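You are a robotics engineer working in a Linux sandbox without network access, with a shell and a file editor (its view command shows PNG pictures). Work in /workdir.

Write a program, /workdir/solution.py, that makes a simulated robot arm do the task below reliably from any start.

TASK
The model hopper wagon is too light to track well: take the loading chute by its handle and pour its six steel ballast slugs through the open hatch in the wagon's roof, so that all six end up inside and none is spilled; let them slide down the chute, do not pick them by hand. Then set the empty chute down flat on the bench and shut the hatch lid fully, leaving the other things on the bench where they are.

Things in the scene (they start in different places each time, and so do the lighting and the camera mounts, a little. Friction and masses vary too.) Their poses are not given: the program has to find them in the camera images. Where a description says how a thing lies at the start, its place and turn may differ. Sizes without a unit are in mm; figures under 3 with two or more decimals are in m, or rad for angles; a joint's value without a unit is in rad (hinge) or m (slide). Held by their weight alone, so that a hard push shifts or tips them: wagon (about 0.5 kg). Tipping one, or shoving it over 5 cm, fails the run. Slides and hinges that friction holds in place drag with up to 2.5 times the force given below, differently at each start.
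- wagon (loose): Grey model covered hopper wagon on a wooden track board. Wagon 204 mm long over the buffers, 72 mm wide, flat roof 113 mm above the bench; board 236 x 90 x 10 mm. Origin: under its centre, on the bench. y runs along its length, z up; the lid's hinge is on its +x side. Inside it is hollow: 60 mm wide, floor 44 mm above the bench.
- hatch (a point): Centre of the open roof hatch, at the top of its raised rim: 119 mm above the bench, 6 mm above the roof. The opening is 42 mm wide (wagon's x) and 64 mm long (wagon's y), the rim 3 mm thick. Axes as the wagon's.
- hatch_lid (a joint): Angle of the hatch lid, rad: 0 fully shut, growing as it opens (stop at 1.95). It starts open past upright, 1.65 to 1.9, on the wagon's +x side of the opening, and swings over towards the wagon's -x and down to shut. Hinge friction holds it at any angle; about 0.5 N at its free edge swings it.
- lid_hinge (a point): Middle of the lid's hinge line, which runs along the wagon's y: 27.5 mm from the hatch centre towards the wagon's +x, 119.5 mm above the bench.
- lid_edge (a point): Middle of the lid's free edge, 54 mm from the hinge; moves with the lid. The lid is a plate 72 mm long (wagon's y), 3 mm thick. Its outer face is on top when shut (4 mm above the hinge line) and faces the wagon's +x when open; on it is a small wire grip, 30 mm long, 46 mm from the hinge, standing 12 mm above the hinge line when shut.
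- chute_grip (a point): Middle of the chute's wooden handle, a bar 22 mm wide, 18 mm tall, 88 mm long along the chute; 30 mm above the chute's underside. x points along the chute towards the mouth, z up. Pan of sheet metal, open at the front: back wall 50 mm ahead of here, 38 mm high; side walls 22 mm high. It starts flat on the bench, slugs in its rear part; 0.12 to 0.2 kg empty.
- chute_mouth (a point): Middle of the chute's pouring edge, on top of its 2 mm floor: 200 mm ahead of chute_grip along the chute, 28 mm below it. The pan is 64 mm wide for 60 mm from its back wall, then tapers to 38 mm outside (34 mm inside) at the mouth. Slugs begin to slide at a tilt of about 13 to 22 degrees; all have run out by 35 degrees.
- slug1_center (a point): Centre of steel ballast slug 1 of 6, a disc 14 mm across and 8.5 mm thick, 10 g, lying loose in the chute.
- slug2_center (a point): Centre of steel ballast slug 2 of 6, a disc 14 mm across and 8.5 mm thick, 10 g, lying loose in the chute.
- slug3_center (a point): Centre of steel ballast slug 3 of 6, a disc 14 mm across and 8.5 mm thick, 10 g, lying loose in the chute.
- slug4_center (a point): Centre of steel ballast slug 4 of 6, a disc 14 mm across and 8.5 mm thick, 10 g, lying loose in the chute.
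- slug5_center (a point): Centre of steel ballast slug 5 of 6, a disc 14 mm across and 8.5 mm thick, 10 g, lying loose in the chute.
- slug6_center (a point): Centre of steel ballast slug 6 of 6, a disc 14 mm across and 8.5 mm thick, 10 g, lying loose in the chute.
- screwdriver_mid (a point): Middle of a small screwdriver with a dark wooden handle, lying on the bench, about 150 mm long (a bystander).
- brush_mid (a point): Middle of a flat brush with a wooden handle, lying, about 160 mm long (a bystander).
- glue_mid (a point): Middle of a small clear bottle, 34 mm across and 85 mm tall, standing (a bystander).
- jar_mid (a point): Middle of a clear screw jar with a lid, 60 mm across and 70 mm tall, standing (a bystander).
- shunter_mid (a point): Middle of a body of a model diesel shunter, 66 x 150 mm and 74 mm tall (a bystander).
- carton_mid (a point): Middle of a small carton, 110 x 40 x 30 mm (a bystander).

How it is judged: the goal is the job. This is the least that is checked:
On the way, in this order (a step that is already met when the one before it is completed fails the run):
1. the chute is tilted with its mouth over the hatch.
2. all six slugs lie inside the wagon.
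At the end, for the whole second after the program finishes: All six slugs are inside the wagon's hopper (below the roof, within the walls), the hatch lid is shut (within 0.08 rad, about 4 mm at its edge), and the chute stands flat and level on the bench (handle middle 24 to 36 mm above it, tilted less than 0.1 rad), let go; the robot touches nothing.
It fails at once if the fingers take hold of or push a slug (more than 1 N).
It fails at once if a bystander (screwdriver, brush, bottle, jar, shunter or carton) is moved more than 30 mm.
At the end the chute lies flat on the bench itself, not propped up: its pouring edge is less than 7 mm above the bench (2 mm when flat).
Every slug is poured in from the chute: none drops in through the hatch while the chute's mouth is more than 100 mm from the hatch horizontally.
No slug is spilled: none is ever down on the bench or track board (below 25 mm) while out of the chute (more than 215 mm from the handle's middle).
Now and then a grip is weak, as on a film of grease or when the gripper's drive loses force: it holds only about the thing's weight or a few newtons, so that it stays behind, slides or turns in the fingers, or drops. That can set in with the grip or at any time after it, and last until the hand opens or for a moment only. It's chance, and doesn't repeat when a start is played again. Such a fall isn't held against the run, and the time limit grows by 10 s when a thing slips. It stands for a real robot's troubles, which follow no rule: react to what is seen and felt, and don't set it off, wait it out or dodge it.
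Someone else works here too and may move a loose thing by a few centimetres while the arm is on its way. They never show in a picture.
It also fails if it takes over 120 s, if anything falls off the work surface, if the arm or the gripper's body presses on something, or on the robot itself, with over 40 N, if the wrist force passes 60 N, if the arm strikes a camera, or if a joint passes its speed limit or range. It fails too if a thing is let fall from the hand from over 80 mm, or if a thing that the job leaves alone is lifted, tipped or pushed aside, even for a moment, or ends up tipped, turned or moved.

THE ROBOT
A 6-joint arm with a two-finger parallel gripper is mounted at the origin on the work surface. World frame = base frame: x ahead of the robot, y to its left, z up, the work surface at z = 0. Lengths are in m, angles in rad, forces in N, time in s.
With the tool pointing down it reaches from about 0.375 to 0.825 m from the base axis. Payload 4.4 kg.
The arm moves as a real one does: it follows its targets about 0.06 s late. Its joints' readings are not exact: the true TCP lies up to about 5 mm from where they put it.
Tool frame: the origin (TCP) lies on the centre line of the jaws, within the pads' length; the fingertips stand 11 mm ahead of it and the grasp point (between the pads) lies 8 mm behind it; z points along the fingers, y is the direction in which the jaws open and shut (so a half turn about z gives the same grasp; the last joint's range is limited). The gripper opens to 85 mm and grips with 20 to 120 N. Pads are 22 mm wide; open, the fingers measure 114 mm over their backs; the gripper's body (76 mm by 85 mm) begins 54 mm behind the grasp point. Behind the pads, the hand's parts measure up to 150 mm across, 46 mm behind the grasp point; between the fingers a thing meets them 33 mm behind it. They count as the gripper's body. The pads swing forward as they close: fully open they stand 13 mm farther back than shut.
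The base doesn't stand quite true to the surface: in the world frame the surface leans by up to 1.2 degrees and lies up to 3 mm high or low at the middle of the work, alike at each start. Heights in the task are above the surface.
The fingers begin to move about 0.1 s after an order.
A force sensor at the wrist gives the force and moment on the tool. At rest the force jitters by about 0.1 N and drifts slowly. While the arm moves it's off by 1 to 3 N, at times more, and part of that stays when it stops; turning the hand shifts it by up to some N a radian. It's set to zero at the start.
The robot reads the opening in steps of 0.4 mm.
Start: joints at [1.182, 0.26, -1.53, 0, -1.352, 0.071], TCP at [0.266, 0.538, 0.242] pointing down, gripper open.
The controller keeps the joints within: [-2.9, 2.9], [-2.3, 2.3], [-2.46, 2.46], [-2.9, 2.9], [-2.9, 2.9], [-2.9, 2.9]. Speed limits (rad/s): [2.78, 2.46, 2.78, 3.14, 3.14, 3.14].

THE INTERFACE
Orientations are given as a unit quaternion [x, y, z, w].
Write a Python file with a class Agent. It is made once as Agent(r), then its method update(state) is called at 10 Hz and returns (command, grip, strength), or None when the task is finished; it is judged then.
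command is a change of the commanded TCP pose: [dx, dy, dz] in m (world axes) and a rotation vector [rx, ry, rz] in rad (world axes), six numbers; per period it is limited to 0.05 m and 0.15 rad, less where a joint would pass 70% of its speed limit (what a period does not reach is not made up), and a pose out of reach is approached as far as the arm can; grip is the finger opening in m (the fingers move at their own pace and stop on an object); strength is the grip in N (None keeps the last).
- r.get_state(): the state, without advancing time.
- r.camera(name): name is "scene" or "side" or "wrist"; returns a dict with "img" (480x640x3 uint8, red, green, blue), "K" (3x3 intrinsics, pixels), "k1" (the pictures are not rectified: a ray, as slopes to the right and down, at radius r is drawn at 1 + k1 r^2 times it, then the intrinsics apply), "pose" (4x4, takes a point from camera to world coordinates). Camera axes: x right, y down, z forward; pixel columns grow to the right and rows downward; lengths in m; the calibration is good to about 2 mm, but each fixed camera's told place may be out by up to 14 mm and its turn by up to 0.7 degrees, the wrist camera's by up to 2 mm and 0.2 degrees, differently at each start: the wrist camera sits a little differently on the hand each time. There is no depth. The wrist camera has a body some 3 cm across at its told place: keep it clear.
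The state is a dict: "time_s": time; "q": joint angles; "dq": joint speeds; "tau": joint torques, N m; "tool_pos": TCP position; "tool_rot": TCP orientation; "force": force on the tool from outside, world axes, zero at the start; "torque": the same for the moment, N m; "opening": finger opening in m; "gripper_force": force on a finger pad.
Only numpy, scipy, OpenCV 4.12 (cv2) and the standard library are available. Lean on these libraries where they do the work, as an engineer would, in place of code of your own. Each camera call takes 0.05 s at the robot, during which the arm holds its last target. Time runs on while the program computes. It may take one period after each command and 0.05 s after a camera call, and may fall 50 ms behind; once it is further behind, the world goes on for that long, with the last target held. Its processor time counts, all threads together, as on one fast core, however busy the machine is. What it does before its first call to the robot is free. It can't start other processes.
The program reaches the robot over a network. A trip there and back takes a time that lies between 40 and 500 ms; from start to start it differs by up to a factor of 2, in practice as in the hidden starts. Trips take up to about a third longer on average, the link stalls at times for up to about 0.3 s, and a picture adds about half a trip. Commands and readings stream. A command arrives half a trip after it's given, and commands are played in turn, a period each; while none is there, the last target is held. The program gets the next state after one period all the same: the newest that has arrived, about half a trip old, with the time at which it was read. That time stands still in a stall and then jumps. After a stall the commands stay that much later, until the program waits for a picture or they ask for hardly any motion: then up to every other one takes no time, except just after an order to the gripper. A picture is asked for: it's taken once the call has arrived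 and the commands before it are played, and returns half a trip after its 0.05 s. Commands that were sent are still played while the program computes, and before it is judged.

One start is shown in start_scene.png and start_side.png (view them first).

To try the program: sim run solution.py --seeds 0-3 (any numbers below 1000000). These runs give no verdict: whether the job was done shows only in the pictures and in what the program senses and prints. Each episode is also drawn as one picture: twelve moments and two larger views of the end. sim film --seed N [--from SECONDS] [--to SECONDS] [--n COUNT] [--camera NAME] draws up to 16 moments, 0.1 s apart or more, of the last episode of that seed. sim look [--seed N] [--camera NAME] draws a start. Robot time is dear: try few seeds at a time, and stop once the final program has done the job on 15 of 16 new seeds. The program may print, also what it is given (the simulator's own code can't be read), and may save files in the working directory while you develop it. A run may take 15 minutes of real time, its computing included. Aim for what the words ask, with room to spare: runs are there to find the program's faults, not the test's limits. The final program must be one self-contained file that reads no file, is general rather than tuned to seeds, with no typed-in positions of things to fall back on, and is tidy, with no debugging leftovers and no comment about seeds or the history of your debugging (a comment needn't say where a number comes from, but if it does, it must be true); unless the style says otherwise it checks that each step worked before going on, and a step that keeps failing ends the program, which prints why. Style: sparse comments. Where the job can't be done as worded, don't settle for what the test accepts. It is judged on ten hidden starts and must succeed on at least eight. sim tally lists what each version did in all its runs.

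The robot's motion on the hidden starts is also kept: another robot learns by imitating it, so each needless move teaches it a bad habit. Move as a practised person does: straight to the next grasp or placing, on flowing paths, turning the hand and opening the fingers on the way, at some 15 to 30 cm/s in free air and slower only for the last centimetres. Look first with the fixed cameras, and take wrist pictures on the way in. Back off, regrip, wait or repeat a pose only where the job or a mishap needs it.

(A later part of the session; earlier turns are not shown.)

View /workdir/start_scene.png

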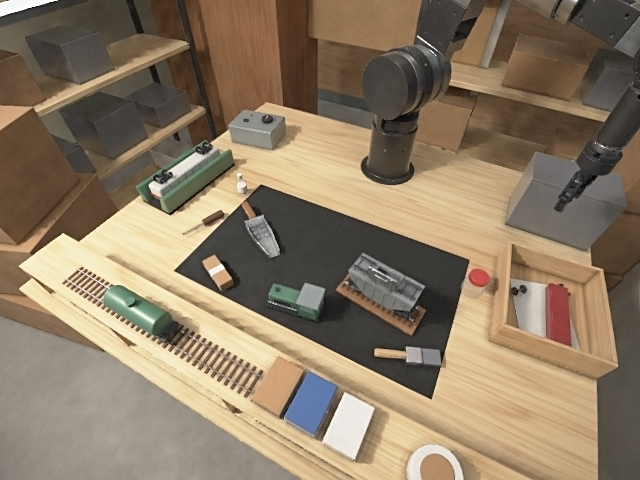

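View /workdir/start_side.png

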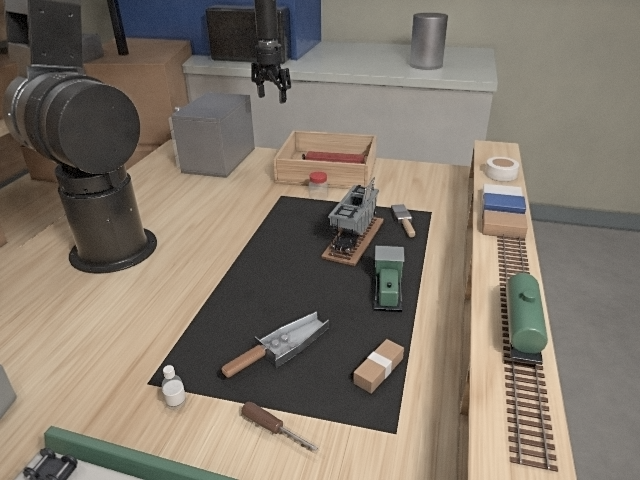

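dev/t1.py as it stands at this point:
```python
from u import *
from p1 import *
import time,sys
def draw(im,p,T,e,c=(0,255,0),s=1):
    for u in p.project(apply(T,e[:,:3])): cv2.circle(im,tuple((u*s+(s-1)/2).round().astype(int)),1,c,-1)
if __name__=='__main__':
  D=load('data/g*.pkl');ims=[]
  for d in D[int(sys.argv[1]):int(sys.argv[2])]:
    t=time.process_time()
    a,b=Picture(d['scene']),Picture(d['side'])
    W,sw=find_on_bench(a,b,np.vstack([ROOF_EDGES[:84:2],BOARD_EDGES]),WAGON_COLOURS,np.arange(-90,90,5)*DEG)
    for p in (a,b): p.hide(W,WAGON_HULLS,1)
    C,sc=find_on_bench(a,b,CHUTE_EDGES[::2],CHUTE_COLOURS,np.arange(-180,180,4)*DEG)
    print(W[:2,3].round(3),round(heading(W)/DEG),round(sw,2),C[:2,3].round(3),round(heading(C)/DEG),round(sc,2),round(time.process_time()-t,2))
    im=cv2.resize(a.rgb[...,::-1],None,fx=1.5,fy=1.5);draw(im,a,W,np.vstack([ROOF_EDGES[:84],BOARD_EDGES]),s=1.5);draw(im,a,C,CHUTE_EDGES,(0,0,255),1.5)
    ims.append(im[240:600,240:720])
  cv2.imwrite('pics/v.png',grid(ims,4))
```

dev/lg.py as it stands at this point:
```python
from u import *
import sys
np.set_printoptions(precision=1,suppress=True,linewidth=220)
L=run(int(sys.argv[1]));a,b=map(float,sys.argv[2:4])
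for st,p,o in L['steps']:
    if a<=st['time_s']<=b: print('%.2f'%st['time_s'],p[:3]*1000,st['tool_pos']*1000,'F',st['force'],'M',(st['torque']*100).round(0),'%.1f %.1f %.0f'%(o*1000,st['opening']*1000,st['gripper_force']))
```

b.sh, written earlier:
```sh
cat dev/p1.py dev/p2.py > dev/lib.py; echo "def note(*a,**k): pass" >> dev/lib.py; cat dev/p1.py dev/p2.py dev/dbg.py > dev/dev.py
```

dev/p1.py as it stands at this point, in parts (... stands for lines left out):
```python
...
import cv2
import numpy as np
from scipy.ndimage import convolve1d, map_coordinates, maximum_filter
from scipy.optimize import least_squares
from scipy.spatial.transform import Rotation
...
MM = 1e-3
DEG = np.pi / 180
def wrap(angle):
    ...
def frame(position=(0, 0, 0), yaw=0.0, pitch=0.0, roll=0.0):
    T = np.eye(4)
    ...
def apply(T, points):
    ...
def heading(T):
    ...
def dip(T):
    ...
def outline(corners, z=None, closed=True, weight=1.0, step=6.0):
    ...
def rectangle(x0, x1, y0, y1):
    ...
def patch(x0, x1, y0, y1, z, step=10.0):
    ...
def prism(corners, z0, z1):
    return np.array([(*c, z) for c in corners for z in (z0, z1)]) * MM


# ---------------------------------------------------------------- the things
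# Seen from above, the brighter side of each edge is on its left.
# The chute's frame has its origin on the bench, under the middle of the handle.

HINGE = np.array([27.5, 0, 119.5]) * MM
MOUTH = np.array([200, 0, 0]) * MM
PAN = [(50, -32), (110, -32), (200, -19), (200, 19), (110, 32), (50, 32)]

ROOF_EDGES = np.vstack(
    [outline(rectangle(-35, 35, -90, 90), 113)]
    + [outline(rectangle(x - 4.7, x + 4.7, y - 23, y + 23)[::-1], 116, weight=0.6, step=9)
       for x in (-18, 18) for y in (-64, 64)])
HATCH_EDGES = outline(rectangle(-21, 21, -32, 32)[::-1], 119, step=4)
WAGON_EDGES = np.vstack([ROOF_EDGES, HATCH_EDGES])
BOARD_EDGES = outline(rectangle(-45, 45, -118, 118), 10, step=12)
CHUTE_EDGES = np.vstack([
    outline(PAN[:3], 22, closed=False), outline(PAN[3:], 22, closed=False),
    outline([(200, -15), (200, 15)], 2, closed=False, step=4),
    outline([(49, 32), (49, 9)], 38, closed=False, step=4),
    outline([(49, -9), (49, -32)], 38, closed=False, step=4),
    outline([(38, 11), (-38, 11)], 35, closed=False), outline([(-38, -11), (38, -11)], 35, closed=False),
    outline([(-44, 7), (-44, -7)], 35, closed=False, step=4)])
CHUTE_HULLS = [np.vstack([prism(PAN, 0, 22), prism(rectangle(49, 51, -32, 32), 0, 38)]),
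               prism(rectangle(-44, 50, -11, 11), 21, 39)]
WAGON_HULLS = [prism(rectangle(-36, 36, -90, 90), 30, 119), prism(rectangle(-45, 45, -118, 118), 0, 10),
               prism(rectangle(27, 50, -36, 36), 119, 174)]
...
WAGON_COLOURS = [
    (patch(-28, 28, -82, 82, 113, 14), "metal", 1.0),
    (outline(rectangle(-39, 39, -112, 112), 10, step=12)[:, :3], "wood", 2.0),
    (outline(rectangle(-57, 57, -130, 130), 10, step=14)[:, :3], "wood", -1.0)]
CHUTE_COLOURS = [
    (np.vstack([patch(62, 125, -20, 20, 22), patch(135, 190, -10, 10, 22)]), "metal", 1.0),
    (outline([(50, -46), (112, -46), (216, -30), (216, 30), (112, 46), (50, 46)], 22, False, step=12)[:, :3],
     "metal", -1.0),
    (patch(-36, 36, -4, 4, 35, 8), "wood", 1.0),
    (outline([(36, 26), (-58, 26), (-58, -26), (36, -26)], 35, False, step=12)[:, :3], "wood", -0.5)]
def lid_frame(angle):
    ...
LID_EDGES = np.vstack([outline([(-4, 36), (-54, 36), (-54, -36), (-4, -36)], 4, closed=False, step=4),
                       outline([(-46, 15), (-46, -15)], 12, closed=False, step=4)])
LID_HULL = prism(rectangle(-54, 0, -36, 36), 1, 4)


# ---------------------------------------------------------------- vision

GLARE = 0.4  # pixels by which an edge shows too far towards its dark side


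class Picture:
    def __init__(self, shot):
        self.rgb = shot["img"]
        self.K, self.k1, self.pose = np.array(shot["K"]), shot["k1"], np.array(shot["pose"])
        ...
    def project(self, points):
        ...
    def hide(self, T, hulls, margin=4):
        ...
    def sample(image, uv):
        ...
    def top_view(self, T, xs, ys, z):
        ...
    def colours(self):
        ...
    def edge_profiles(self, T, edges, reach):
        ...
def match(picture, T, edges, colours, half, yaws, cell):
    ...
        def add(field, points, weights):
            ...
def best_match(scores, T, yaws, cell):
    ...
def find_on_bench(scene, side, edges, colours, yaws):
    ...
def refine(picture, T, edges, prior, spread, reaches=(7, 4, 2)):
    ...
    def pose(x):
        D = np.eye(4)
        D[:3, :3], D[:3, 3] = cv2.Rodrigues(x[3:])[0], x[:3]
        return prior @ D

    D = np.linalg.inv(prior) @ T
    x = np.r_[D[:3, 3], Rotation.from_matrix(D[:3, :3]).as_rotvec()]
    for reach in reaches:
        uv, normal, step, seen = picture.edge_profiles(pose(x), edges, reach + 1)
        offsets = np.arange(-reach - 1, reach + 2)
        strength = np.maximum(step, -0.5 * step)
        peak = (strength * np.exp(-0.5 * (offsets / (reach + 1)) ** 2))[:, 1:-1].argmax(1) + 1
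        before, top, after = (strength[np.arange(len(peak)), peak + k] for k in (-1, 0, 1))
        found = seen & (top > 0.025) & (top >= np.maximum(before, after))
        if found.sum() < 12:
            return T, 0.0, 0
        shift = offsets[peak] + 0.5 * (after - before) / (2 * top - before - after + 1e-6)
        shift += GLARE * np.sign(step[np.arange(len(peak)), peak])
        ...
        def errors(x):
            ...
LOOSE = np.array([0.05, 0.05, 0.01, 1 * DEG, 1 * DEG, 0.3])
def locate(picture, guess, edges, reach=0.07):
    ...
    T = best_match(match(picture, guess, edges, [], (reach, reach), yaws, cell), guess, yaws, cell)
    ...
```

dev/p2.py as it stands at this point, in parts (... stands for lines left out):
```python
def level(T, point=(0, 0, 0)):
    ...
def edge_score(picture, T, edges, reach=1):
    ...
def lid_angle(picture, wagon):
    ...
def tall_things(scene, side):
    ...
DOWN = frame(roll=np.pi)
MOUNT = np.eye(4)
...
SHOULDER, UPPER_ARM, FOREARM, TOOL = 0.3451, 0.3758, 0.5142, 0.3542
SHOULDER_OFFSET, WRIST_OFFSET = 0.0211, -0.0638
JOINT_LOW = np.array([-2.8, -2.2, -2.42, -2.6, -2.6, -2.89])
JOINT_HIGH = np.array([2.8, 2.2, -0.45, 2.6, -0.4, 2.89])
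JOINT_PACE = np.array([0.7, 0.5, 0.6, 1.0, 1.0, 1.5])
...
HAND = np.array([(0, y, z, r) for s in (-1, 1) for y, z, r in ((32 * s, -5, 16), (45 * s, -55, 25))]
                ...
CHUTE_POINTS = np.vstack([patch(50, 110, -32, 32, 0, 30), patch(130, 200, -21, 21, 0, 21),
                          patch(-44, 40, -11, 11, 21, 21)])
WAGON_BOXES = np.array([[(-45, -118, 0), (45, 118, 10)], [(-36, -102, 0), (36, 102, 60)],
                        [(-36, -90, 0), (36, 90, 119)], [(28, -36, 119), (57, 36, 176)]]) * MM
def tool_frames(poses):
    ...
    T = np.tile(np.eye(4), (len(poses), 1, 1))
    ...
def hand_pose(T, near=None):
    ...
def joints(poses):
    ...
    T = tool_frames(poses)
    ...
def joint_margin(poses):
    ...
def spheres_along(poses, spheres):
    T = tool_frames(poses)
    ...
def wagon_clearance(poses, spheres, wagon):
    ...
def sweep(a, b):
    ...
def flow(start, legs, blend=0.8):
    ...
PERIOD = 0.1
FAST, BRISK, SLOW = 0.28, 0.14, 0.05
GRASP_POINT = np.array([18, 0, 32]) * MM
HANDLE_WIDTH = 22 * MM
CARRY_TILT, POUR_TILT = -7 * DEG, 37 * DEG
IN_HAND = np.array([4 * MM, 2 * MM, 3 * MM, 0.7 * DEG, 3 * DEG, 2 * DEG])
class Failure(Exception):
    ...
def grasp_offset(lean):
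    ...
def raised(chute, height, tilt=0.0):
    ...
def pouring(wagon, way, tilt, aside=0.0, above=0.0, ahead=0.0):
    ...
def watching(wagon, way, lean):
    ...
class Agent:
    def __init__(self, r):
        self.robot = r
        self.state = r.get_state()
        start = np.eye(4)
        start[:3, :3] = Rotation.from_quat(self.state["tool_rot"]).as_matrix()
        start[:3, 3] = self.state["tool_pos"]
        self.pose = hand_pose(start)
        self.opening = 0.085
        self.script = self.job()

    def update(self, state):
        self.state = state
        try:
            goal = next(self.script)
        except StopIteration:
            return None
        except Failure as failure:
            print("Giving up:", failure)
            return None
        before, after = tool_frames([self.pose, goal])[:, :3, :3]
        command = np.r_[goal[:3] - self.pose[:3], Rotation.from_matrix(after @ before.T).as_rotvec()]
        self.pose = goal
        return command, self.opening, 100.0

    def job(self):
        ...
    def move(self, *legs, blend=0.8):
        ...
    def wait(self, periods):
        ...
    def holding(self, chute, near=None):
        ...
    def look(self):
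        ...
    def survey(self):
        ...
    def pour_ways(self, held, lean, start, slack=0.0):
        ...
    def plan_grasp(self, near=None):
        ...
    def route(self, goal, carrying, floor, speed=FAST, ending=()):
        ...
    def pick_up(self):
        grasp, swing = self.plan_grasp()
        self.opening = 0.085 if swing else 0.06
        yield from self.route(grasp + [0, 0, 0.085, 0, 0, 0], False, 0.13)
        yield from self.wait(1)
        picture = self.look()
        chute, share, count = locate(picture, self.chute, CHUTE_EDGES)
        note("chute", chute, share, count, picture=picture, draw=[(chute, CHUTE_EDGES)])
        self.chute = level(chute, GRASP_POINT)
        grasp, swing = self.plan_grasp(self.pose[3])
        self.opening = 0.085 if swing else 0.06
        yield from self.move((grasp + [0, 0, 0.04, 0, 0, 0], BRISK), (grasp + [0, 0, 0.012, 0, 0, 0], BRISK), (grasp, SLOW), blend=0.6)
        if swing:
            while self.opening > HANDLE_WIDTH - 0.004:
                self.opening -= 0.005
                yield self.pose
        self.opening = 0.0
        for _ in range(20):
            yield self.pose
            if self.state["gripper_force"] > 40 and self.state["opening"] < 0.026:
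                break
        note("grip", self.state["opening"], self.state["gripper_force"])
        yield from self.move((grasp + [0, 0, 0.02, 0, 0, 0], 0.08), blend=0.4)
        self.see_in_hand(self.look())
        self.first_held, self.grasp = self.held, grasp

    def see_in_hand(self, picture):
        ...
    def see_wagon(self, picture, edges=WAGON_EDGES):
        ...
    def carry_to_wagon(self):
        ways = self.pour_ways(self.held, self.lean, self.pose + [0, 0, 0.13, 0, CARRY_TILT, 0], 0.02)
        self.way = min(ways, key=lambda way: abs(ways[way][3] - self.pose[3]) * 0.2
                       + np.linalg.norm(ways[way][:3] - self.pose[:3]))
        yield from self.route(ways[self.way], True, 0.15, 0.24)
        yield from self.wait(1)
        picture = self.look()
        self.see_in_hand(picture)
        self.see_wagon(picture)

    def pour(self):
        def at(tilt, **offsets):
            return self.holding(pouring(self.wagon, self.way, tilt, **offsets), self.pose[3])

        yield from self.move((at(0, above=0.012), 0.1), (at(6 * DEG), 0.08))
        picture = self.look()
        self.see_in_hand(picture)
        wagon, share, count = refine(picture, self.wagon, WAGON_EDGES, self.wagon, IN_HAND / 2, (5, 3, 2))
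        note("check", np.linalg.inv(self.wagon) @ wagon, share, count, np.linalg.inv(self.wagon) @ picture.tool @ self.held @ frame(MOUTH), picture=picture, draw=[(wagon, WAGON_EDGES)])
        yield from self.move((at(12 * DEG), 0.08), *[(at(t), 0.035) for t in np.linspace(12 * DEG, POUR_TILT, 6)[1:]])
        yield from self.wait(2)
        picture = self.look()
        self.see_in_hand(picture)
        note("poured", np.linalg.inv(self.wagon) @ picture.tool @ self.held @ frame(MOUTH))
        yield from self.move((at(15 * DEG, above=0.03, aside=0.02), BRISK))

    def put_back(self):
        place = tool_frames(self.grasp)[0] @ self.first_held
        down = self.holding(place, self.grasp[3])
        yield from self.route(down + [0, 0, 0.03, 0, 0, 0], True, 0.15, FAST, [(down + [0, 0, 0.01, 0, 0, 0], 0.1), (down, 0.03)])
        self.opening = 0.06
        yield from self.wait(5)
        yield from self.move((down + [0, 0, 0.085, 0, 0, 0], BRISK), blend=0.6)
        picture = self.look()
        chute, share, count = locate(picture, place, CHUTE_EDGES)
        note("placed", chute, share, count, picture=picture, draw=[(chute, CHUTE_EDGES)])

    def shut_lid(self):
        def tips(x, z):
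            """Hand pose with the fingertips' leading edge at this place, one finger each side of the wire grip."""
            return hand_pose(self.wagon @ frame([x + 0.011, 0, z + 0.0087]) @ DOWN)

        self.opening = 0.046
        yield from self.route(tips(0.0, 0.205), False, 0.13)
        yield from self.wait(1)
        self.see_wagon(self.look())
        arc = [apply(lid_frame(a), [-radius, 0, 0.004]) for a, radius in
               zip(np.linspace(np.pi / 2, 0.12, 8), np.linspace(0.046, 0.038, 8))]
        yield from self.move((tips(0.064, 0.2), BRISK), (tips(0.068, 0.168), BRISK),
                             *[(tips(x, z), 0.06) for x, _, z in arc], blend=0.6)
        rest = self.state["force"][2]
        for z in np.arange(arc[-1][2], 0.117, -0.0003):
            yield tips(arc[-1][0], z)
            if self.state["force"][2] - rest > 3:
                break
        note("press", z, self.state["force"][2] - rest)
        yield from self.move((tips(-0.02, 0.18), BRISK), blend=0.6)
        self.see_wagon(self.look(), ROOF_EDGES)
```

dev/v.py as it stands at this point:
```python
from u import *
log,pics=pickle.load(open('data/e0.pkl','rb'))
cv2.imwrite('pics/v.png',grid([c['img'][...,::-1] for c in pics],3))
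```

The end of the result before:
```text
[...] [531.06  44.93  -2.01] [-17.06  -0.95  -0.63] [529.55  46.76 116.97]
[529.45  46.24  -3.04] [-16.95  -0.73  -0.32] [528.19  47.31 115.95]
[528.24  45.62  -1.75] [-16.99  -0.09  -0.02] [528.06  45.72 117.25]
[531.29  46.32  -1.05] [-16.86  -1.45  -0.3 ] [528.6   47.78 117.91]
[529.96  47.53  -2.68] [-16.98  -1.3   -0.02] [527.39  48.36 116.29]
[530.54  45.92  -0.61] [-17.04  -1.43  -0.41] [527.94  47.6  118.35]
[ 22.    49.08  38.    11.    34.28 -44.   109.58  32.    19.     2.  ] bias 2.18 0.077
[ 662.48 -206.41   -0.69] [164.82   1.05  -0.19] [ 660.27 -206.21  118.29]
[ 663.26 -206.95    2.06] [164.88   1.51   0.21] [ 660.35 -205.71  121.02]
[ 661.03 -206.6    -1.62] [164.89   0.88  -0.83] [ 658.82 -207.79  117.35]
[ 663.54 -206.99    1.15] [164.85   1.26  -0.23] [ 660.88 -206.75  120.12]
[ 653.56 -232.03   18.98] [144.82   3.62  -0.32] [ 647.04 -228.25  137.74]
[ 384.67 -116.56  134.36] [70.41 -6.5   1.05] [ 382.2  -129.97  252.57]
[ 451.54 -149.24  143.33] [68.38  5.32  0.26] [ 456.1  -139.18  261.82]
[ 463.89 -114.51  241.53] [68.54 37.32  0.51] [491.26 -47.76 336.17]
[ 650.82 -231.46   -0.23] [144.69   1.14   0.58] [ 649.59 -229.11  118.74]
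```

```bash
cd /workdir; python3 - <<'E'
s=open('dev/p1.py').read()
s=s.replace("GLARE * np.sign(step[np.arange(len(peak)), peak])","GLARE * step[np.arange(len(peak)), peak]")
s=s.replace("GLARE = 0.4  # pixels by which an edge shows too far towards its dark side","GLARE = 2.1  # pixels, per unit of contrast, by which an edge shows too far towards its dark side")
s=s.replace("x - 4.7, x + 4.7","x - 4.5, x + 4.5").replace("], 35, closed","], 34, closed")
open('dev/p1.py','w').write(s)
s=open('dev/p2.py').read()
a=s.index("    def pour(self):")
s=s[:a]+'''    def pour(self):
        def at(tilt, **offsets):
            return self.holding(pouring(self.wagon, self.way, tilt, **offsets), self.pose[3])

        yield from self.move((at(0, above=0.012, aside=0.004), 0.1), (at(10 * DEG), 0.06),
                             *[(at(t), 0.035) for t in np.linspace(10 * DEG, POUR_TILT, 6)[1:]])
        yield from self.wait(2)
        picture = self.look()
        self.see_in_hand(picture)
        note("poured", np.linalg.inv(self.wagon) @ picture.tool @ self.held @ frame(MOUTH))
        yield from self.move((at(20 * DEG, above=0.03, aside=0.01), BRISK), blend=0.6)

    def creep(self, depth, touched):
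        """Go on straight down until something is felt, never far ahead of where the arm was last read."""
        bottom, time = self.pose[2] - depth, None
        for _ in range(80):
            if touched():
                return True
            fresh, time = self.state["time_s"] != time, self.state["time_s"]
            goal = self.pose.copy()
            if fresh:
                goal[2] -= np.clip(goal[2] - self.state["tool_pos"][2] + 2.2 * MM, 0, 0.5 * MM)
            if goal[2] < bottom:
                break
            yield goal
        return False

    def put_back(self):
        down = self.holding(self.place @ frame(pitch=1 * DEG), self.grasp[3])
        yield from self.route(down + [0, 0, 0.04, 0, 0, 0], True, 0.15, FAST,
                              [(down + [0, 0, 0.015, 0, 0, 0], 0.1), (down + [0, 0, 0.007, 0, 0, 0], 0.03)])
        self.strength = 40
        force, moment = self.state["force"], self.state["torque"]
        across = self.place[:3, 1]
        felt = yield from self.creep(0.014, lambda: self.state["force"][2] - force[2] > 3.5)
        note("down", felt, (self.pose[2] - down[2]) / MM)
        self.opening = 0.06
        yield from self.wait(3)
        yield from self.move((down + [0, 0, 0.085, 0, 0, 0], BRISK), blend=0.8)
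        picture = self.look()
        chute, share, count = locate(picture, self.place, CHUTE_EDGES)
        note("placed", chute, share, count, picture=picture, draw=[(chute, CHUTE_EDGES)])

    def shut_lid(self):
        def tips(x, z, lean=15 * DEG):
            """Hand pose with the fingertips' leading edge at this place, one finger each side of the wire grip."""
            return hand_pose(self.wagon @ frame([x, 0, z], pitch=-lean) @ frame([0.011, 0, 0.0087]) @ DOWN)

        self.opening = 0.046
        yield from self.route(tips(-0.005, 0.2, 0), False, 0.13)
        self.see_wagon(self.look())
        arc = [apply(lid_frame(a), [-radius, 0, 0.004]) for a, radius in
               zip(np.linspace(75 * DEG, 0.1, 8), np.linspace(0.043, 0.038, 8))]
        yield from self.move((tips(0.068, 0.197, 10 * DEG), BRISK), (tips(0.072, 0.162), 0.1),
                             *[(tips(x, z), 0.06) for x, _, z in arc])
        yield from self.wait(2)
        rest = self.state["force"][2]
        felt = yield from self.creep(0.009, lambda: self.state["force"][2] - rest > 3)
        note("press", felt, (self.pose[2] - tips(arc[-1][0], 0.1235)[2]) / MM, self.state["force"][2] - rest)
        yield from self.move((tips(-0.035, 0.17), BRISK), blend=0.6)
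        self.see_wagon(self.look(), ROOF_EDGES)
'''
s=s.replace("self.opening, 100.0","self.opening, self.strength").replace("        self.opening = 0.085\n","        self.opening, self.strength = 0.085, 100\n")
s=s.replace("        self.first_held, self.grasp = self.held, grasp","        self.grasp = grasp\n        self.place = self.place @ self.bench")
s=s.replace("        self.chute = level(chute, GRASP_POINT)\n","        self.chute = level(chute, GRASP_POINT)\n        self.bench = np.linalg.inv(self.chute) @ chute\n")
s=s.replace("        yield from self.wait(1)\n","")
open('dev/p2.py','w').write(s)
E
sh dev/b.sh; sim run dev/dev.py --seeds 1-6 | grep -v route
```

```text
seed 1: ran (42.55 s, 1.31 s of it while the program computed)
  peaks (forces smoothed over 0.04 s; joint_speed as a share of its limit): {'wrist_N': 14.24, 'joint_speed': 0.48}
  printed:
    log 4
    0.0 survey [595.0 -105.0 0.0 | 15.0 0.0 0.0] [650.0 250.0 0.0 | -116.0 0.0 0.0] 285 
    0.0 plan 34 0 0.115 
    5.6 chute [639.2 246.6 -1.5 | -114.8 0.2 0.2] 0.923 72 err [-0.4 -0.  -0.6]
    5.6 plan 38 0 0.111 
    7.9 grip 0.0203 97.3 
    9.0 hand [0.0 0.9 -0.2 | -0.3 0.3 0.2] 0.809 55 err [ 1.9  1.9 -1.5]
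    13.3 hand [0.2 1.0 -0.7 | -0.4 0.3 0.3] 0.853 58 err [0.3 0.1 2.3]
    13.3 wagon [634.1 -42.5 0.9 | 2.6 0.0 0.0] 0.19 35 (0.56 0.376) err [0.3 0.1 2.3]
    19.3 hand [-0.1 1.1 -0.4 | -0.4 0.2 0.4] 0.706 48 err [0.1 0.4 0.5]
    19.3 poured [-0.7 14.1 128.4 | -85.0 36.8 0.1] 
    26.0 down True 0.557 
    28.2 placed [638.5 245.7 -1.7 | -114.5 0.2 0.3] 0.959 71 err [-1.3 -0.5 -1.2]
    32.2 wagon [695.7 -16.8 -0.2 | 1.0 0.0 0.0] 0.167 32 (0.53 0.412) err [ 1.1 -1.6  6.8]
    39.5 press False -5.04 0.398 
    41.0 wagon [720.4 -61.6 -1.3 | -0.2 0.0 0.0] 0.286 40 (1.34 0.568) err [0.9 0.6 2.9]
seed 2: ran (36.86 s, 1.26 s of it while the program computed)
  peaks (forces smoothed over 0.04 s; joint_speed as a share of its limit): {'wrist_N': 18.82, 'joint_speed': 0.48}
  printed:
    log 1
    0.0 survey [645.0 220.0 0.0 | -15.0 0.0 0.0] [460.0 -60.0 0.0 | -20.0 0.0 0.0] 344 
    0.0 plan 18 0 0.153 
    5.0 chute [450.1 -81.0 -3.3 | -19.2 -0.3 0.0] 0.951 78 err [0.1 0.5 1. ]
    5.0 plan 18 0 0.173 
    7.1 grip 0.0203 97.1 
    7.9 hand [-0.4 -1.1 -0.6 | 0.4 0.1 0.0] 0.976 41 err [-0.9 -0.8  0.5]
    11.1 hand [-0.5 -1.4 -0.9 | 0.6 0.3 0.0] 0.952 40 err [-0.7 -0.1  1.3]
    11.1 wagon [638.4 204.5 -1.9 | -10.8 0.0 0.0] 0.419 36 (0.12 0.753) err [-0.7 -0.1  1.3]
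    16.0 hand [-0.7 -1.1 -2.1 | -0.2 1.5 0.0] 0.957 44 err [0.1 0.2 0.2]
    16.0 poured [1.0 -17.2 123.4 | 84.1 38.1 -0.5] 
    23.7 down True -1.21 
    25.7 placed [450.3 -81.6 -3.8 | -19.2 -0.5 0.0] 0.927 76 err [-0.3 -0.3  0. ]
    28.6 wagon [643.3 203.6 -1.9 | -14.8 0.0 0.0] 0.789 138 (0.47 0.772) err [0.3 0.5 0.6]
    34.2 press True -3.13 13.2 
    35.4 wagon [643.1 204.5 -1.3 | -14.2 0.0 0.0] 0.568 71 (0 0.722) err [2.5 1.6 7.7]
seed 3: ran (34.88 s, 1.26 s of it while the program computed)
  peaks (forces smoothed over 0.04 s; joint_speed as a share of its limit): {'wrist_N': 19.32, 'joint_speed': 0.48}; upsets: ['wagon was moved 25 mm at 4.1 s']
  printed:
    log 2
    0.0 survey [575.0 -155.0 0.0 | 5.0 0.0 0.0] [650.0 5.0 0.0 | 140.0 0.0 0.0] 534 
    0.0 plan 38 0 0.00703 
    5.1 chute [640.2 -1.6 -1.4 | 139.5 1.0 0.1] 0.904 66 err [-0.6  1.3 -0.5]
    5.1 plan 38 0 -0.005 
    7.1 grip 0.0207 97.8 
    8.0 hand [-1.0 -0.9 1.6 | 0.0 1.3 0.1] 0.914 64 err [ 3.  -0.6  0.8]
    11.5 hand [-2.6 -0.9 -1.1 | -0.2 3.6 0.0] 0.329 23 err [ 0.6  1.7 -0.5]
    11.5 wagon [550.1 -136.0 -2.7 | 2.9 0.0 0.0] 0.656 61 (0.8 0.512) err [ 0.6  1.7 -0.5]
    16.0 hand [-2.1 -0.6 -2.9 | -0.3 3.8 -0.2] 0.457 32 err [0.1 0.5 1.3]
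    16.0 poured [-0.7 -14.5 126.0 | 84.8 37.2 -0.3] 
    20.5 down True 6 
    22.3 placed [642.2 -2.5 -1.7 | 140.0 0.9 0.1] 0.886 62 err [-2.2  0.9 -1.7]
    26.0 wagon [549.5 -140.2 -0.2 | 2.5 0.0 0.0] 0.659 108 (1.73 0.792) err [2.1 2.2 6.4]
    32.1 press True -4.63 13.6 
    33.4 wagon [548.2 -140.4 -0.2 | 2.1 0.0 0.0] 0.603 73 (0.02 0.888) err [1.8 0.4 4.2]
seed 4: ran (37.74 s, 1.26 s of it while the program computed)
  peaks (forces smoothed over 0.04 s; joint_speed as a share of its limit): {'wrist_N': 15.39, 'joint_speed': 0.45}
  printed:
    log 3
    0.0 survey [570.0 70.0 0.0 | -15.0 0.0 0.0] [625.0 -90.0 0.0 | -108.0 0.0 0.0] 344 
    0.0 plan 14 0 0.0229 
    5.8 chute [630.5 -88.7 -2.1 | -106.8 0.1 0.2] 0.944 68 err [-1.1  0.2 -0.7]
    5.8 plan 14 0 0.0224 
    7.8 grip 0.0203 97.3 
    8.8 hand [-0.1 -0.7 -0.5 | -0.0 0.5 0.0] 0.975 39 err [-1.4 -1.  -3.2]
    12.5 hand [-0.1 -0.7 -0.6 | -0.0 0.4 0.0] 0.875 35 err [-0.8 -0.7 -1.7]
    12.5 wagon [580.4 72.9 0.1 | -15.0 0.0 0.0] 0.652 60 (0.04 0.665) err [-0.8 -0.7 -1.7]
    17.6 hand [-0.8 -0.9 -0.4 | 0.1 1.7 0.0] 0.786 33 err [0.7 0.4 0.7]
    17.6 poured [-0.4 17.6 125.0 | -84.8 38.2 0.2] 
    23.8 down True 1.29 
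    25.8 placed [630.0 -89.5 -2.5 | -106.9 -0.0 0.2] 0.958 69 err [-0.2  0.4 -0.3]
    28.5 wagon [583.8 69.2 0.1 | -15.3 0.0 0.0] 0.397 69 (0.38 0.551) err [2.3 0.4 8.7]
    34.9 press False -5.01 -0.603 
    36.3 wagon [582.6 69.6 -2.7 | -14.8 0.0 0.0] 0.524 65 (0 0.976) err [1.7 0.7 4.4]
seed 5: ran (36.05 s, 0.88 s of it while the program computed)
  peaks (forces smoothed over 0.04 s; joint_speed as a share of its limit): {'wrist_N': 22.43, 'joint_speed': 0.38}
  printed:
    log 5
    0.0 survey [610.0 -270.0 0.0 | -5.0 0.0 0.0] [565.0 330.0 0.0 | -68.0 0.0 0.0] 559 
    0.0 plan 6 0 0.0193 
    4.2 chute [564.0 327.2 -4.2 | -67.2 -0.1 0.1] 0.956 65 err [-2.8 -0.7 -1.3]
    4.2 plan 6 0 0.0213 
    6.2 grip 0.0203 97.2 
    7.2 hand [-0.2 -1.1 -0.6 | -0.4 0.1 0.1] 0.974 37 err [-0.9 -1.3 -3.4]
    10.7 hand [-0.2 -1.1 -0.9 | -0.3 0.0 0.1] 0.895 34 err [-0.   0.4  0.8]
    10.7 wagon [599.0 -268.9 0.9 | -7.9 0.0 0.0] 0.828 53 (0.18 0.362) err [-0.   0.4  0.8]
    15.8 hand [-1.4 -1.1 -1.6 | -0.2 1.9 0.1] 0.842 32 err [0.1 0.4 0.3]
    15.8 poured [1.0 19.9 122.3 | -84.0 38.8 0.6] 
    21.8 down True 2.53 
    23.8 placed [563.7 326.8 -4.3 | -66.2 -0.2 0.1] 0.957 67 err [-0.1  0.  -0.3]
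    27.4 wagon [602.4 -268.0 -0.4 | -7.9 0.0 0.0] 0.663 116 (1.82 0.761) err [ 1.8 -0.4  7.4]
    33.3 press True -2.78 3.56 
    34.6 wagon [602.0 -268.2 0.1 | -7.8 0.0 0.0] 0.617 74 (0 0.795) err [ 2.8 -0.2  7.9]
seed 6: ran (37.83 s, 0.95 s of it while the program computed)
  peaks (forces smoothed over 0.04 s; joint_speed as a share of its limit): {'wrist_N': 11.08, 'joint_speed': 0.48}
  printed:
    log 6
    0.0 survey [570.0 245.0 0.0 | -5.0 0.0 0.0] [680.0 -140.0 0.0 | 100.0 0.0 0.0] 305 
    0.0 plan 38 0 0.0539 
    5.8 chute [671.0 -145.2 0.8 | 98.1 0.8 -0.0] 0.944 68 err [-0.1  0.2  0.8]
    5.8 plan 38 0 0.0606 
    7.8 grip 0.0203 97.5 
    8.7 hand [-0.7 -1.5 1.4 | 0.2 1.1 -0.1] 0.853 58 err [ 2.9 -1.   1.5]
    12.1 hand [-0.7 -1.7 1.6 | 0.2 1.1 -0.1] 0.824 56 err [ 0.7 -0.8  3. ]
    12.1 wagon [557.9 239.5 -3.2 | -0.6 0.0 0.0] 0.446 50 (0.92 0.519) err [ 0.7 -0.8  3. ]
    17.1 hand [-1.3 -1.6 1.8 | 0.1 2.1 -0.1] 0.814 57 err [0.1 0.2 0.1]
    17.1 poured [-0.7 -16.1 125.0 | 84.8 37.9 -0.0] 
    23.3 down True 1.02 
    25.2 placed [669.6 -144.2 0.8 | 98.1 0.8 0.0] 0.931 67 err [-1.3  0.5 -1.3]
    29.2 wagon [564.7 237.9 -2.3 | -4.8 0.0 0.0] 0.848 151 (1.64 0.814) err [1.3 1.2 7.8]
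    35.2 press True -3.44 5 
    36.4 wagon [563.5 239.0 -1.7 | -4.8 0.0 0.0] 0.785 95 (0 0.994) err [2.4 1.8 7.4]
seed 1 drawn, picture: /workdir/pics/film_25_1.png
seed 2 drawn, picture: /workdir/pics/film_25_2.png
seed 3 drawn, picture: /workdir/pics/film_25_3.png
seed 4 drawn, picture: /workdir/pics/film_25_4.png
seed 5 drawn, picture: /workdir/pics/film_25_5.png
seed 6 drawn, picture: /workdir/pics/film_25_6.png
6 run
```

```bash
cd /workdir; cat > dev/show2.py <<'E'
from t1 import *
ims=[];tag=sys.argv[1];idx=[int(i) for i in sys.argv[2].split(',')]
for k in map(int,sys.argv[3:]):
  L=run(k);ns=[n for n in L['notes'] if n['tag']==tag]
  for i in idx:
        if i>=len(ns): continue
        n=ns[i];p=Picture(L['shots'][n['shot']]);im=p.rgb[...,::-1].copy()
        for m in L['notes']:
          if m['shot']==n['shot']:
            for T,E in m['draw']: draw(im,p,T,E)
        cv2.putText(im,'r%d %.1f'%(k,n['t']),(5,470),0,.7,(0,255,255),2);ims.append(im)
cv2.imwrite('pics/v.png',grid(ims,3))
E
python3 dev/show2.py wagon 0,1 4 1 2 3 5 6
```

View /workdir/pics/v.png

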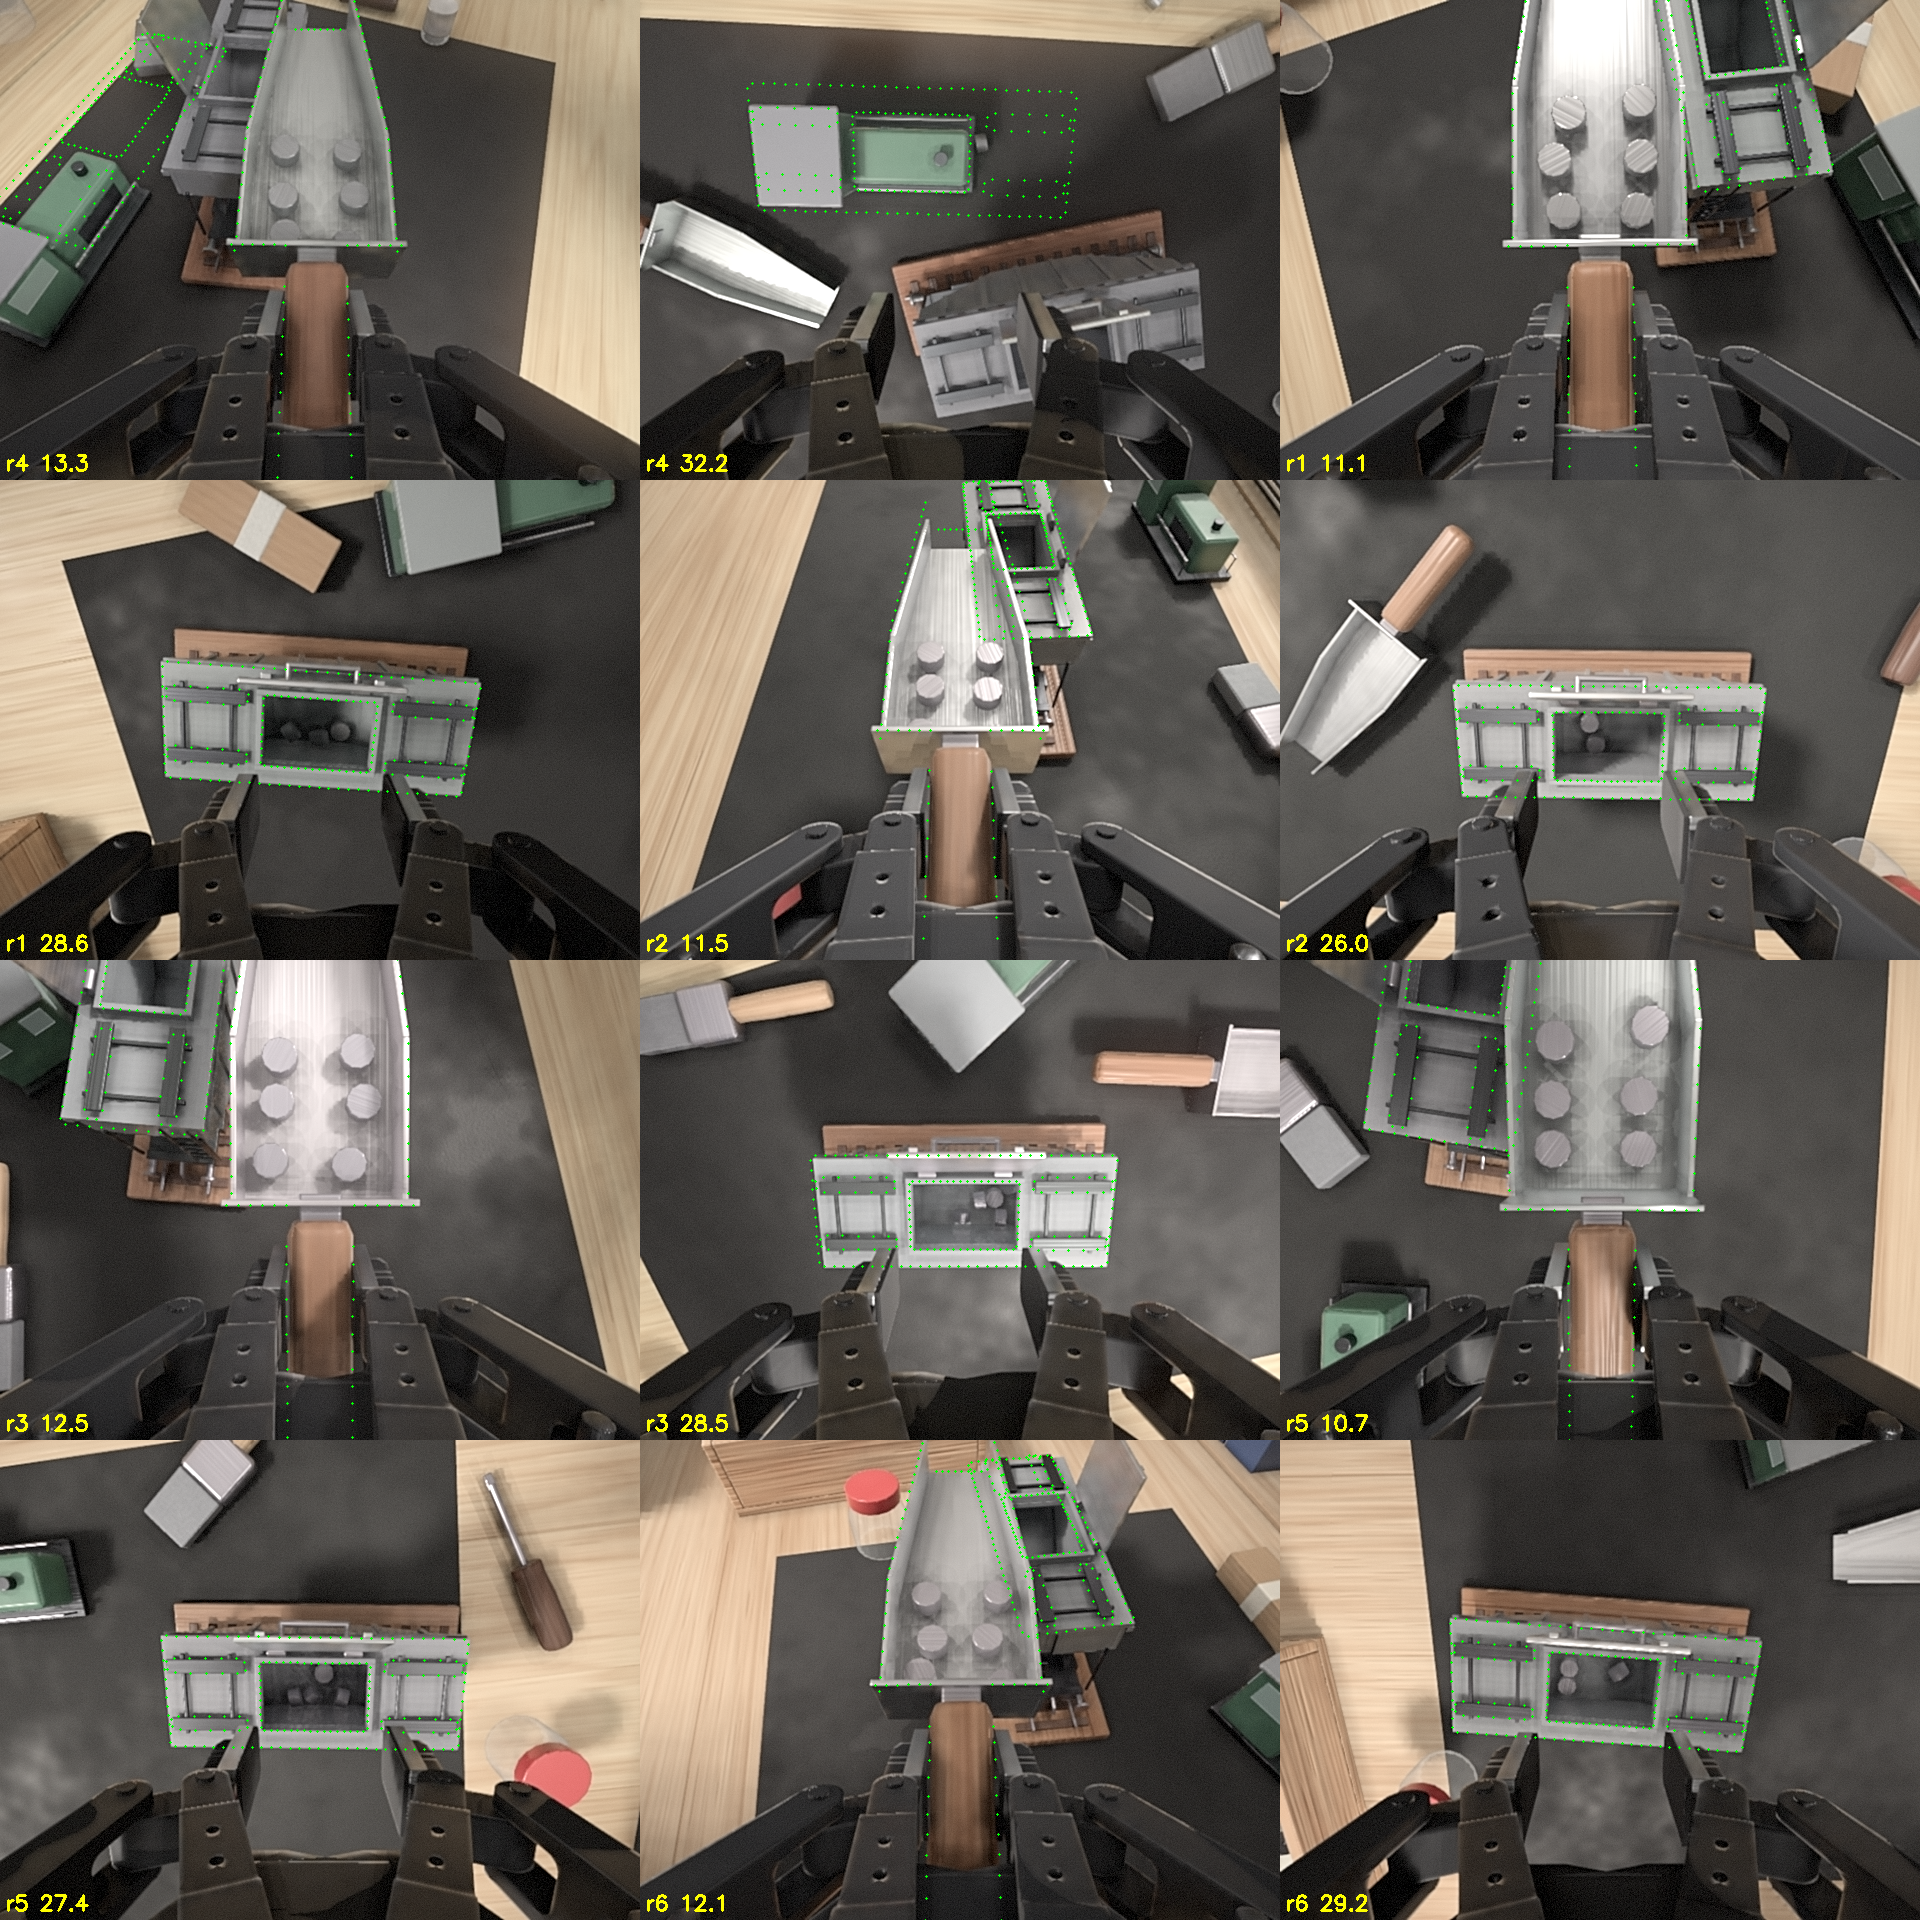

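```bash
cd /workdir; python3 dev/lg.py 2 5.5 11.6; sim film --seed 3 --from 6.5 --to 11 --n 12 --camera side
```

```text
5.53 [626.8  16.4  84.1] [632.6  20.  111.4] F [-1.  -0.   0.2] M [-28. -31.  -0.] 60.0 59.8 0
5.62 [624.5  15.   70.7] [632.6  19.2 111.3] F [-1.  -0.   0.3] M [-26. -29.  -1.] 60.0 59.8 0
5.71 [623.1  14.1  57.5] [634.1  18.3 109.4] F [-1.   0.5  1.7] M [-26. -32.   0.] 60.0 59.8 0
5.82 [622.5  13.8  45.6] [633.4  16.9  99.8] F [-0.4 -0.2  1. ] M [-23. -31.  -2.] 60.0 59.8 0
5.88 [622.4  13.7  36.1] [630.2  16.   90.1] F [-1.8  0.9  0.8] M [-26. -31.   0.] 60.0 59.8 0
5.99 [622.4  13.7  29.7] [624.6  14.8  71.9] F [-1.9  0.2  0.2] M [-28. -29.   1.] 60.0 59.8 0
6.10 [622.4  13.7  26. ] [621.7  14.1  54.9] F [-1.2 -0.6  0.1] M [-28. -30.   2.] 60.0 59.8 0
6.20 [622.4  13.7  24.4] [620.9  14.   41.9] F [-1.3 -0.8  0.3] M [-29. -32.   0.] 60.0 59.8 0
6.30 [622.4  13.7  24. ] [619.7  14.1  31.7] F [-1.3 -0.1  0.2] M [-28. -31.   0.] 60.0 59.8 0
6.42 [622.4  13.7  24. ] [619.1  14.2  24.9] F [-1.1  0.1 -0.2] M [-28. -33.   2.] 0.0 59.8 0
6.51 [622.4  13.7  24. ] [619.4  14.1  23.2] F [-1.2 -0.1  0.4] M [-26. -33.   1.] 0.0 59.8 0
6.60 [622.4  13.7  24. ] [619.8  14.1  22.9] F [-1.3  0.   0.7] M [-28. -30.  -0.] 0.0 59.8 0
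6.67 [622.4  13.7  24. ] [620.4  14.   23.2] F [-1.3  0.1  0.5] M [-29. -31.   1.] 0.0 59.8 0
6.83 [622.4  13.7  24. ] [621.9  13.8  24.1] F [-1.3 -0.1  0.1] M [-27. -30.  -0.] 0.0 46.9 0
6.90 [622.4  13.7  24. ] [622.2  13.8  24.2] F [-1.2 -0.2  0.1] M [-27. -32.   2.] 0.0 35.6 0
6.99 [622.4  13.7  24. ] [622.2  13.8  24.2] F [-0.9 -2.7  3.6] M [-31.  -4.  22.] 0.0 21.9 7
7.12 [622.4  13.7  25.7] [622.2  13.8  24.3] F [-0.3 -2.  10.9] M [31. 63.  9.] 0.0 20.7 98
7.22 [622.4  13.7  30.7] [622.2  13.8  24.3] F [-0.1 -1.8 11.1] M [35. 63.  9.] 0.0 20.7 98
7.32 [622.4  13.7  37.3] [622.2  13.8  24.3] F [-0.2 -1.9 10.9] M [33. 62. 11.] 0.0 20.7 98
7.42 [622.4  13.7  42.3] [622.2  13.8  24.3] F [-0.2 -2.  11.1] M [34. 62. 10.] 0.0 20.7 98
7.50 [622.4  13.7  44. ] [622.2  13.8  24.3] F [-0.2 -1.9 10.8] M [33. 61.  8.] 0.0 20.7 98
7.62 [622.4  13.7  44.8] [623.1  13.7  26. ] F [-0.4 -0.2 -2.9] M [-55. -70.  -2.] 0.0 20.7 98
8.13 [622.4  13.7  48.6] [626.   12.9  48.6] F [-1.2 -0.3 -1.6] M [-49. -56.  -0.] 0.0 20.7 98
8.22 [622.4  13.7  57.5] [625.9  12.9  48.6] F [-1.1 -0.2 -1.6] M [-49. -58.   1.] 0.0 20.7 98
8.34 [622.4  13.7  72.2] [624.4  13.1  47.5] F [-1.1 -0.4 -1.6] M [-48. -56.   1.] 0.0 20.7 98
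8.43 [622.4  13.7  91.9] [622.2  13.2  47.5] F [-0.9 -0.4 -1.6] M [-52. -59.   1.] 0.0 20.7 98
8.53 [622.4  13.7 114.6] [618.6  14.2  49.8] F [-0.8 -0.2 -2.2] M [-50. -59.   1.] 0.0 20.7 98
8.62 [622.4  13.4 137.8] [615.2  15.5  57.4] F [-1.5  0.2 -2.3] M [-51. -59.   2.] 0.0 20.7 98
8.75 [622.3  11.4 159.3] [617.1  14.9  73.4] F [-0.8 -0.  -3.1] M [-57. -69.  -1.] 0.0 20.7 98
8.83 [622.1   5.8 177.2] [617.5  14.7  89.2] F [-1.5  0.2 -2.2] M [-58. -68.   2.] 0.0 20.7 98
8.93 [621.6  -5.2 189.8] [617.8  14.7 110. ] F [-0.6 -0.6 -1.9] M [-54. -63.   1.] 0.0 20.7 98
9.00 [620.6 -21.7 196.7] [618.5  14.4 128.3] F [-0.3 -0.6 -1.6] M [-53. -63.  -1.] 0.0 20.7 98
9.14 [618.9 -42.4 199.5] [620.1  11.6 159.8] F [-0.4  0.1 -1.2] M [-49. -62.  -3.] 0.0 20.7 98
9.24 [616.5 -65.2 200. ] [620.7   5.5 176.4] F [-1.1  0.8 -0.9] M [-50. -61.  -5.] 0.0 20.7 98
9.35 [613.2 -88.5 200. ] [620.8  -7.8 188.4] F [-1.1  0.8 -1. ] M [-52. -63.  -4.] 0.0 20.7 98
9.45 [ 609.  -111.6  200. ] [620.9 -26.9 195.9] F [-1.2 -0.1 -1.2] M [-60. -62.  -3.] 0.0 20.7 98
9.55 [ 604.  -134.5  200. ] [620.1 -49.  201.9] F [-0.6 -0.7 -0.5] M [-63. -58.  -3.] 0.0 20.7 98
9.65 [ 598.1 -157.2  200. ] [616.  -71.5 204.3] F [-1.4 -0.2 -0.9] M [-65. -50.   2.] 0.0 20.7 98
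9.72 [ 591.3 -179.7  200. ] [613.4 -87.1 203.9] F [-0.6 -0.4 -1.6] M [-72. -54.  -1.] 0.0 20.7 98
9.82 [ 583.7 -201.9  200. ] [ 608.3 -112.4  203.4] F [-0.8 -0.4 -1.4] M [-74. -48.  -0.] 0.0 20.7 98
9.93 [ 575.3 -223.9  200. ] [ 603.3 -135.4  203.2] F [ 0.1 -0.4 -0.9] M [-75. -46.  -1.] 0.0 20.7 98
10.03 [ 566.  -245.4  200. ] [ 597.4 -158.1  203.2] F [-1.   0.7 -2. ] M [-77. -42.   1.] 0.0 20.7 98
10.12 [ 555.9 -266.6  200. ] [ 590.7 -180.6  203.2] F [-1.1  0.6 -1.8] M [-78. -37.  -0.] 0.0 20.7 98
10.24 [ 545.  -287.4  200. ] [ 581.7 -206.4  203.2] F [ 0.2 -1.  -1.5] M [-83. -33.  -1.] 0.0 20.7 98
10.35 [ 533.7 -307.3  199.4] [ 572.3 -230.   203.2] F [-0.9 -0.1 -1.8] M [-84. -28.  -1.] 0.0 20.7 98
10.43 [ 523.  -324.9  196.5] [ 565.2 -246.2  203.2] F [-1.5 -0.8 -2.1] M [-86. -25.  -0.] 0.0 20.7 98
10.52 [ 514.4 -338.6  190. ] [ 556.  -265.6  203.2] F [-1.   0.1 -1.4] M [-85. -20.   0.] 0.0 20.7 98
10.64 [ 508.6 -347.4  180.8] [ 542.3 -291.5  203.1] F [-1.1 -0.3 -2.1] M [-88. -14.  -1.] 0.0 20.7 98
10.73 [ 505.7 -351.8  171.4] [ 531.9 -309.7  202.6] F [ 0.2 -0.2 -2. ] M [-85.  -8.  -1.] 0.0 20.7 98
10.85 [ 504.7 -353.2  164.3] [ 519.6 -330.3  199.7] F [-0.2 -0.  -1.6] M [-88.  -4.   3.] 0.0 20.7 98
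10.92 [ 504.6 -353.5  160.8] [ 514.  -339.8  195.9] F [-1.4 -1.4 -0.6] M [-75.   1.   5.] 0.0 20.7 98
11.03 [ 504.6 -353.5  159.9] [ 508.3 -350.1  187.6] F [-1.4 -1.  -1.1] M [-91.   2.   2.] 0.0 20.7 98
11.08 [ 504.9 -353.2  159.9] [ 506.6 -352.5  182.5] F [-0.7 -0.  -1.7] M [-89.   3.   2.] 0.0 20.7 98
picture: /workdir/pics/part_1_3.png
```

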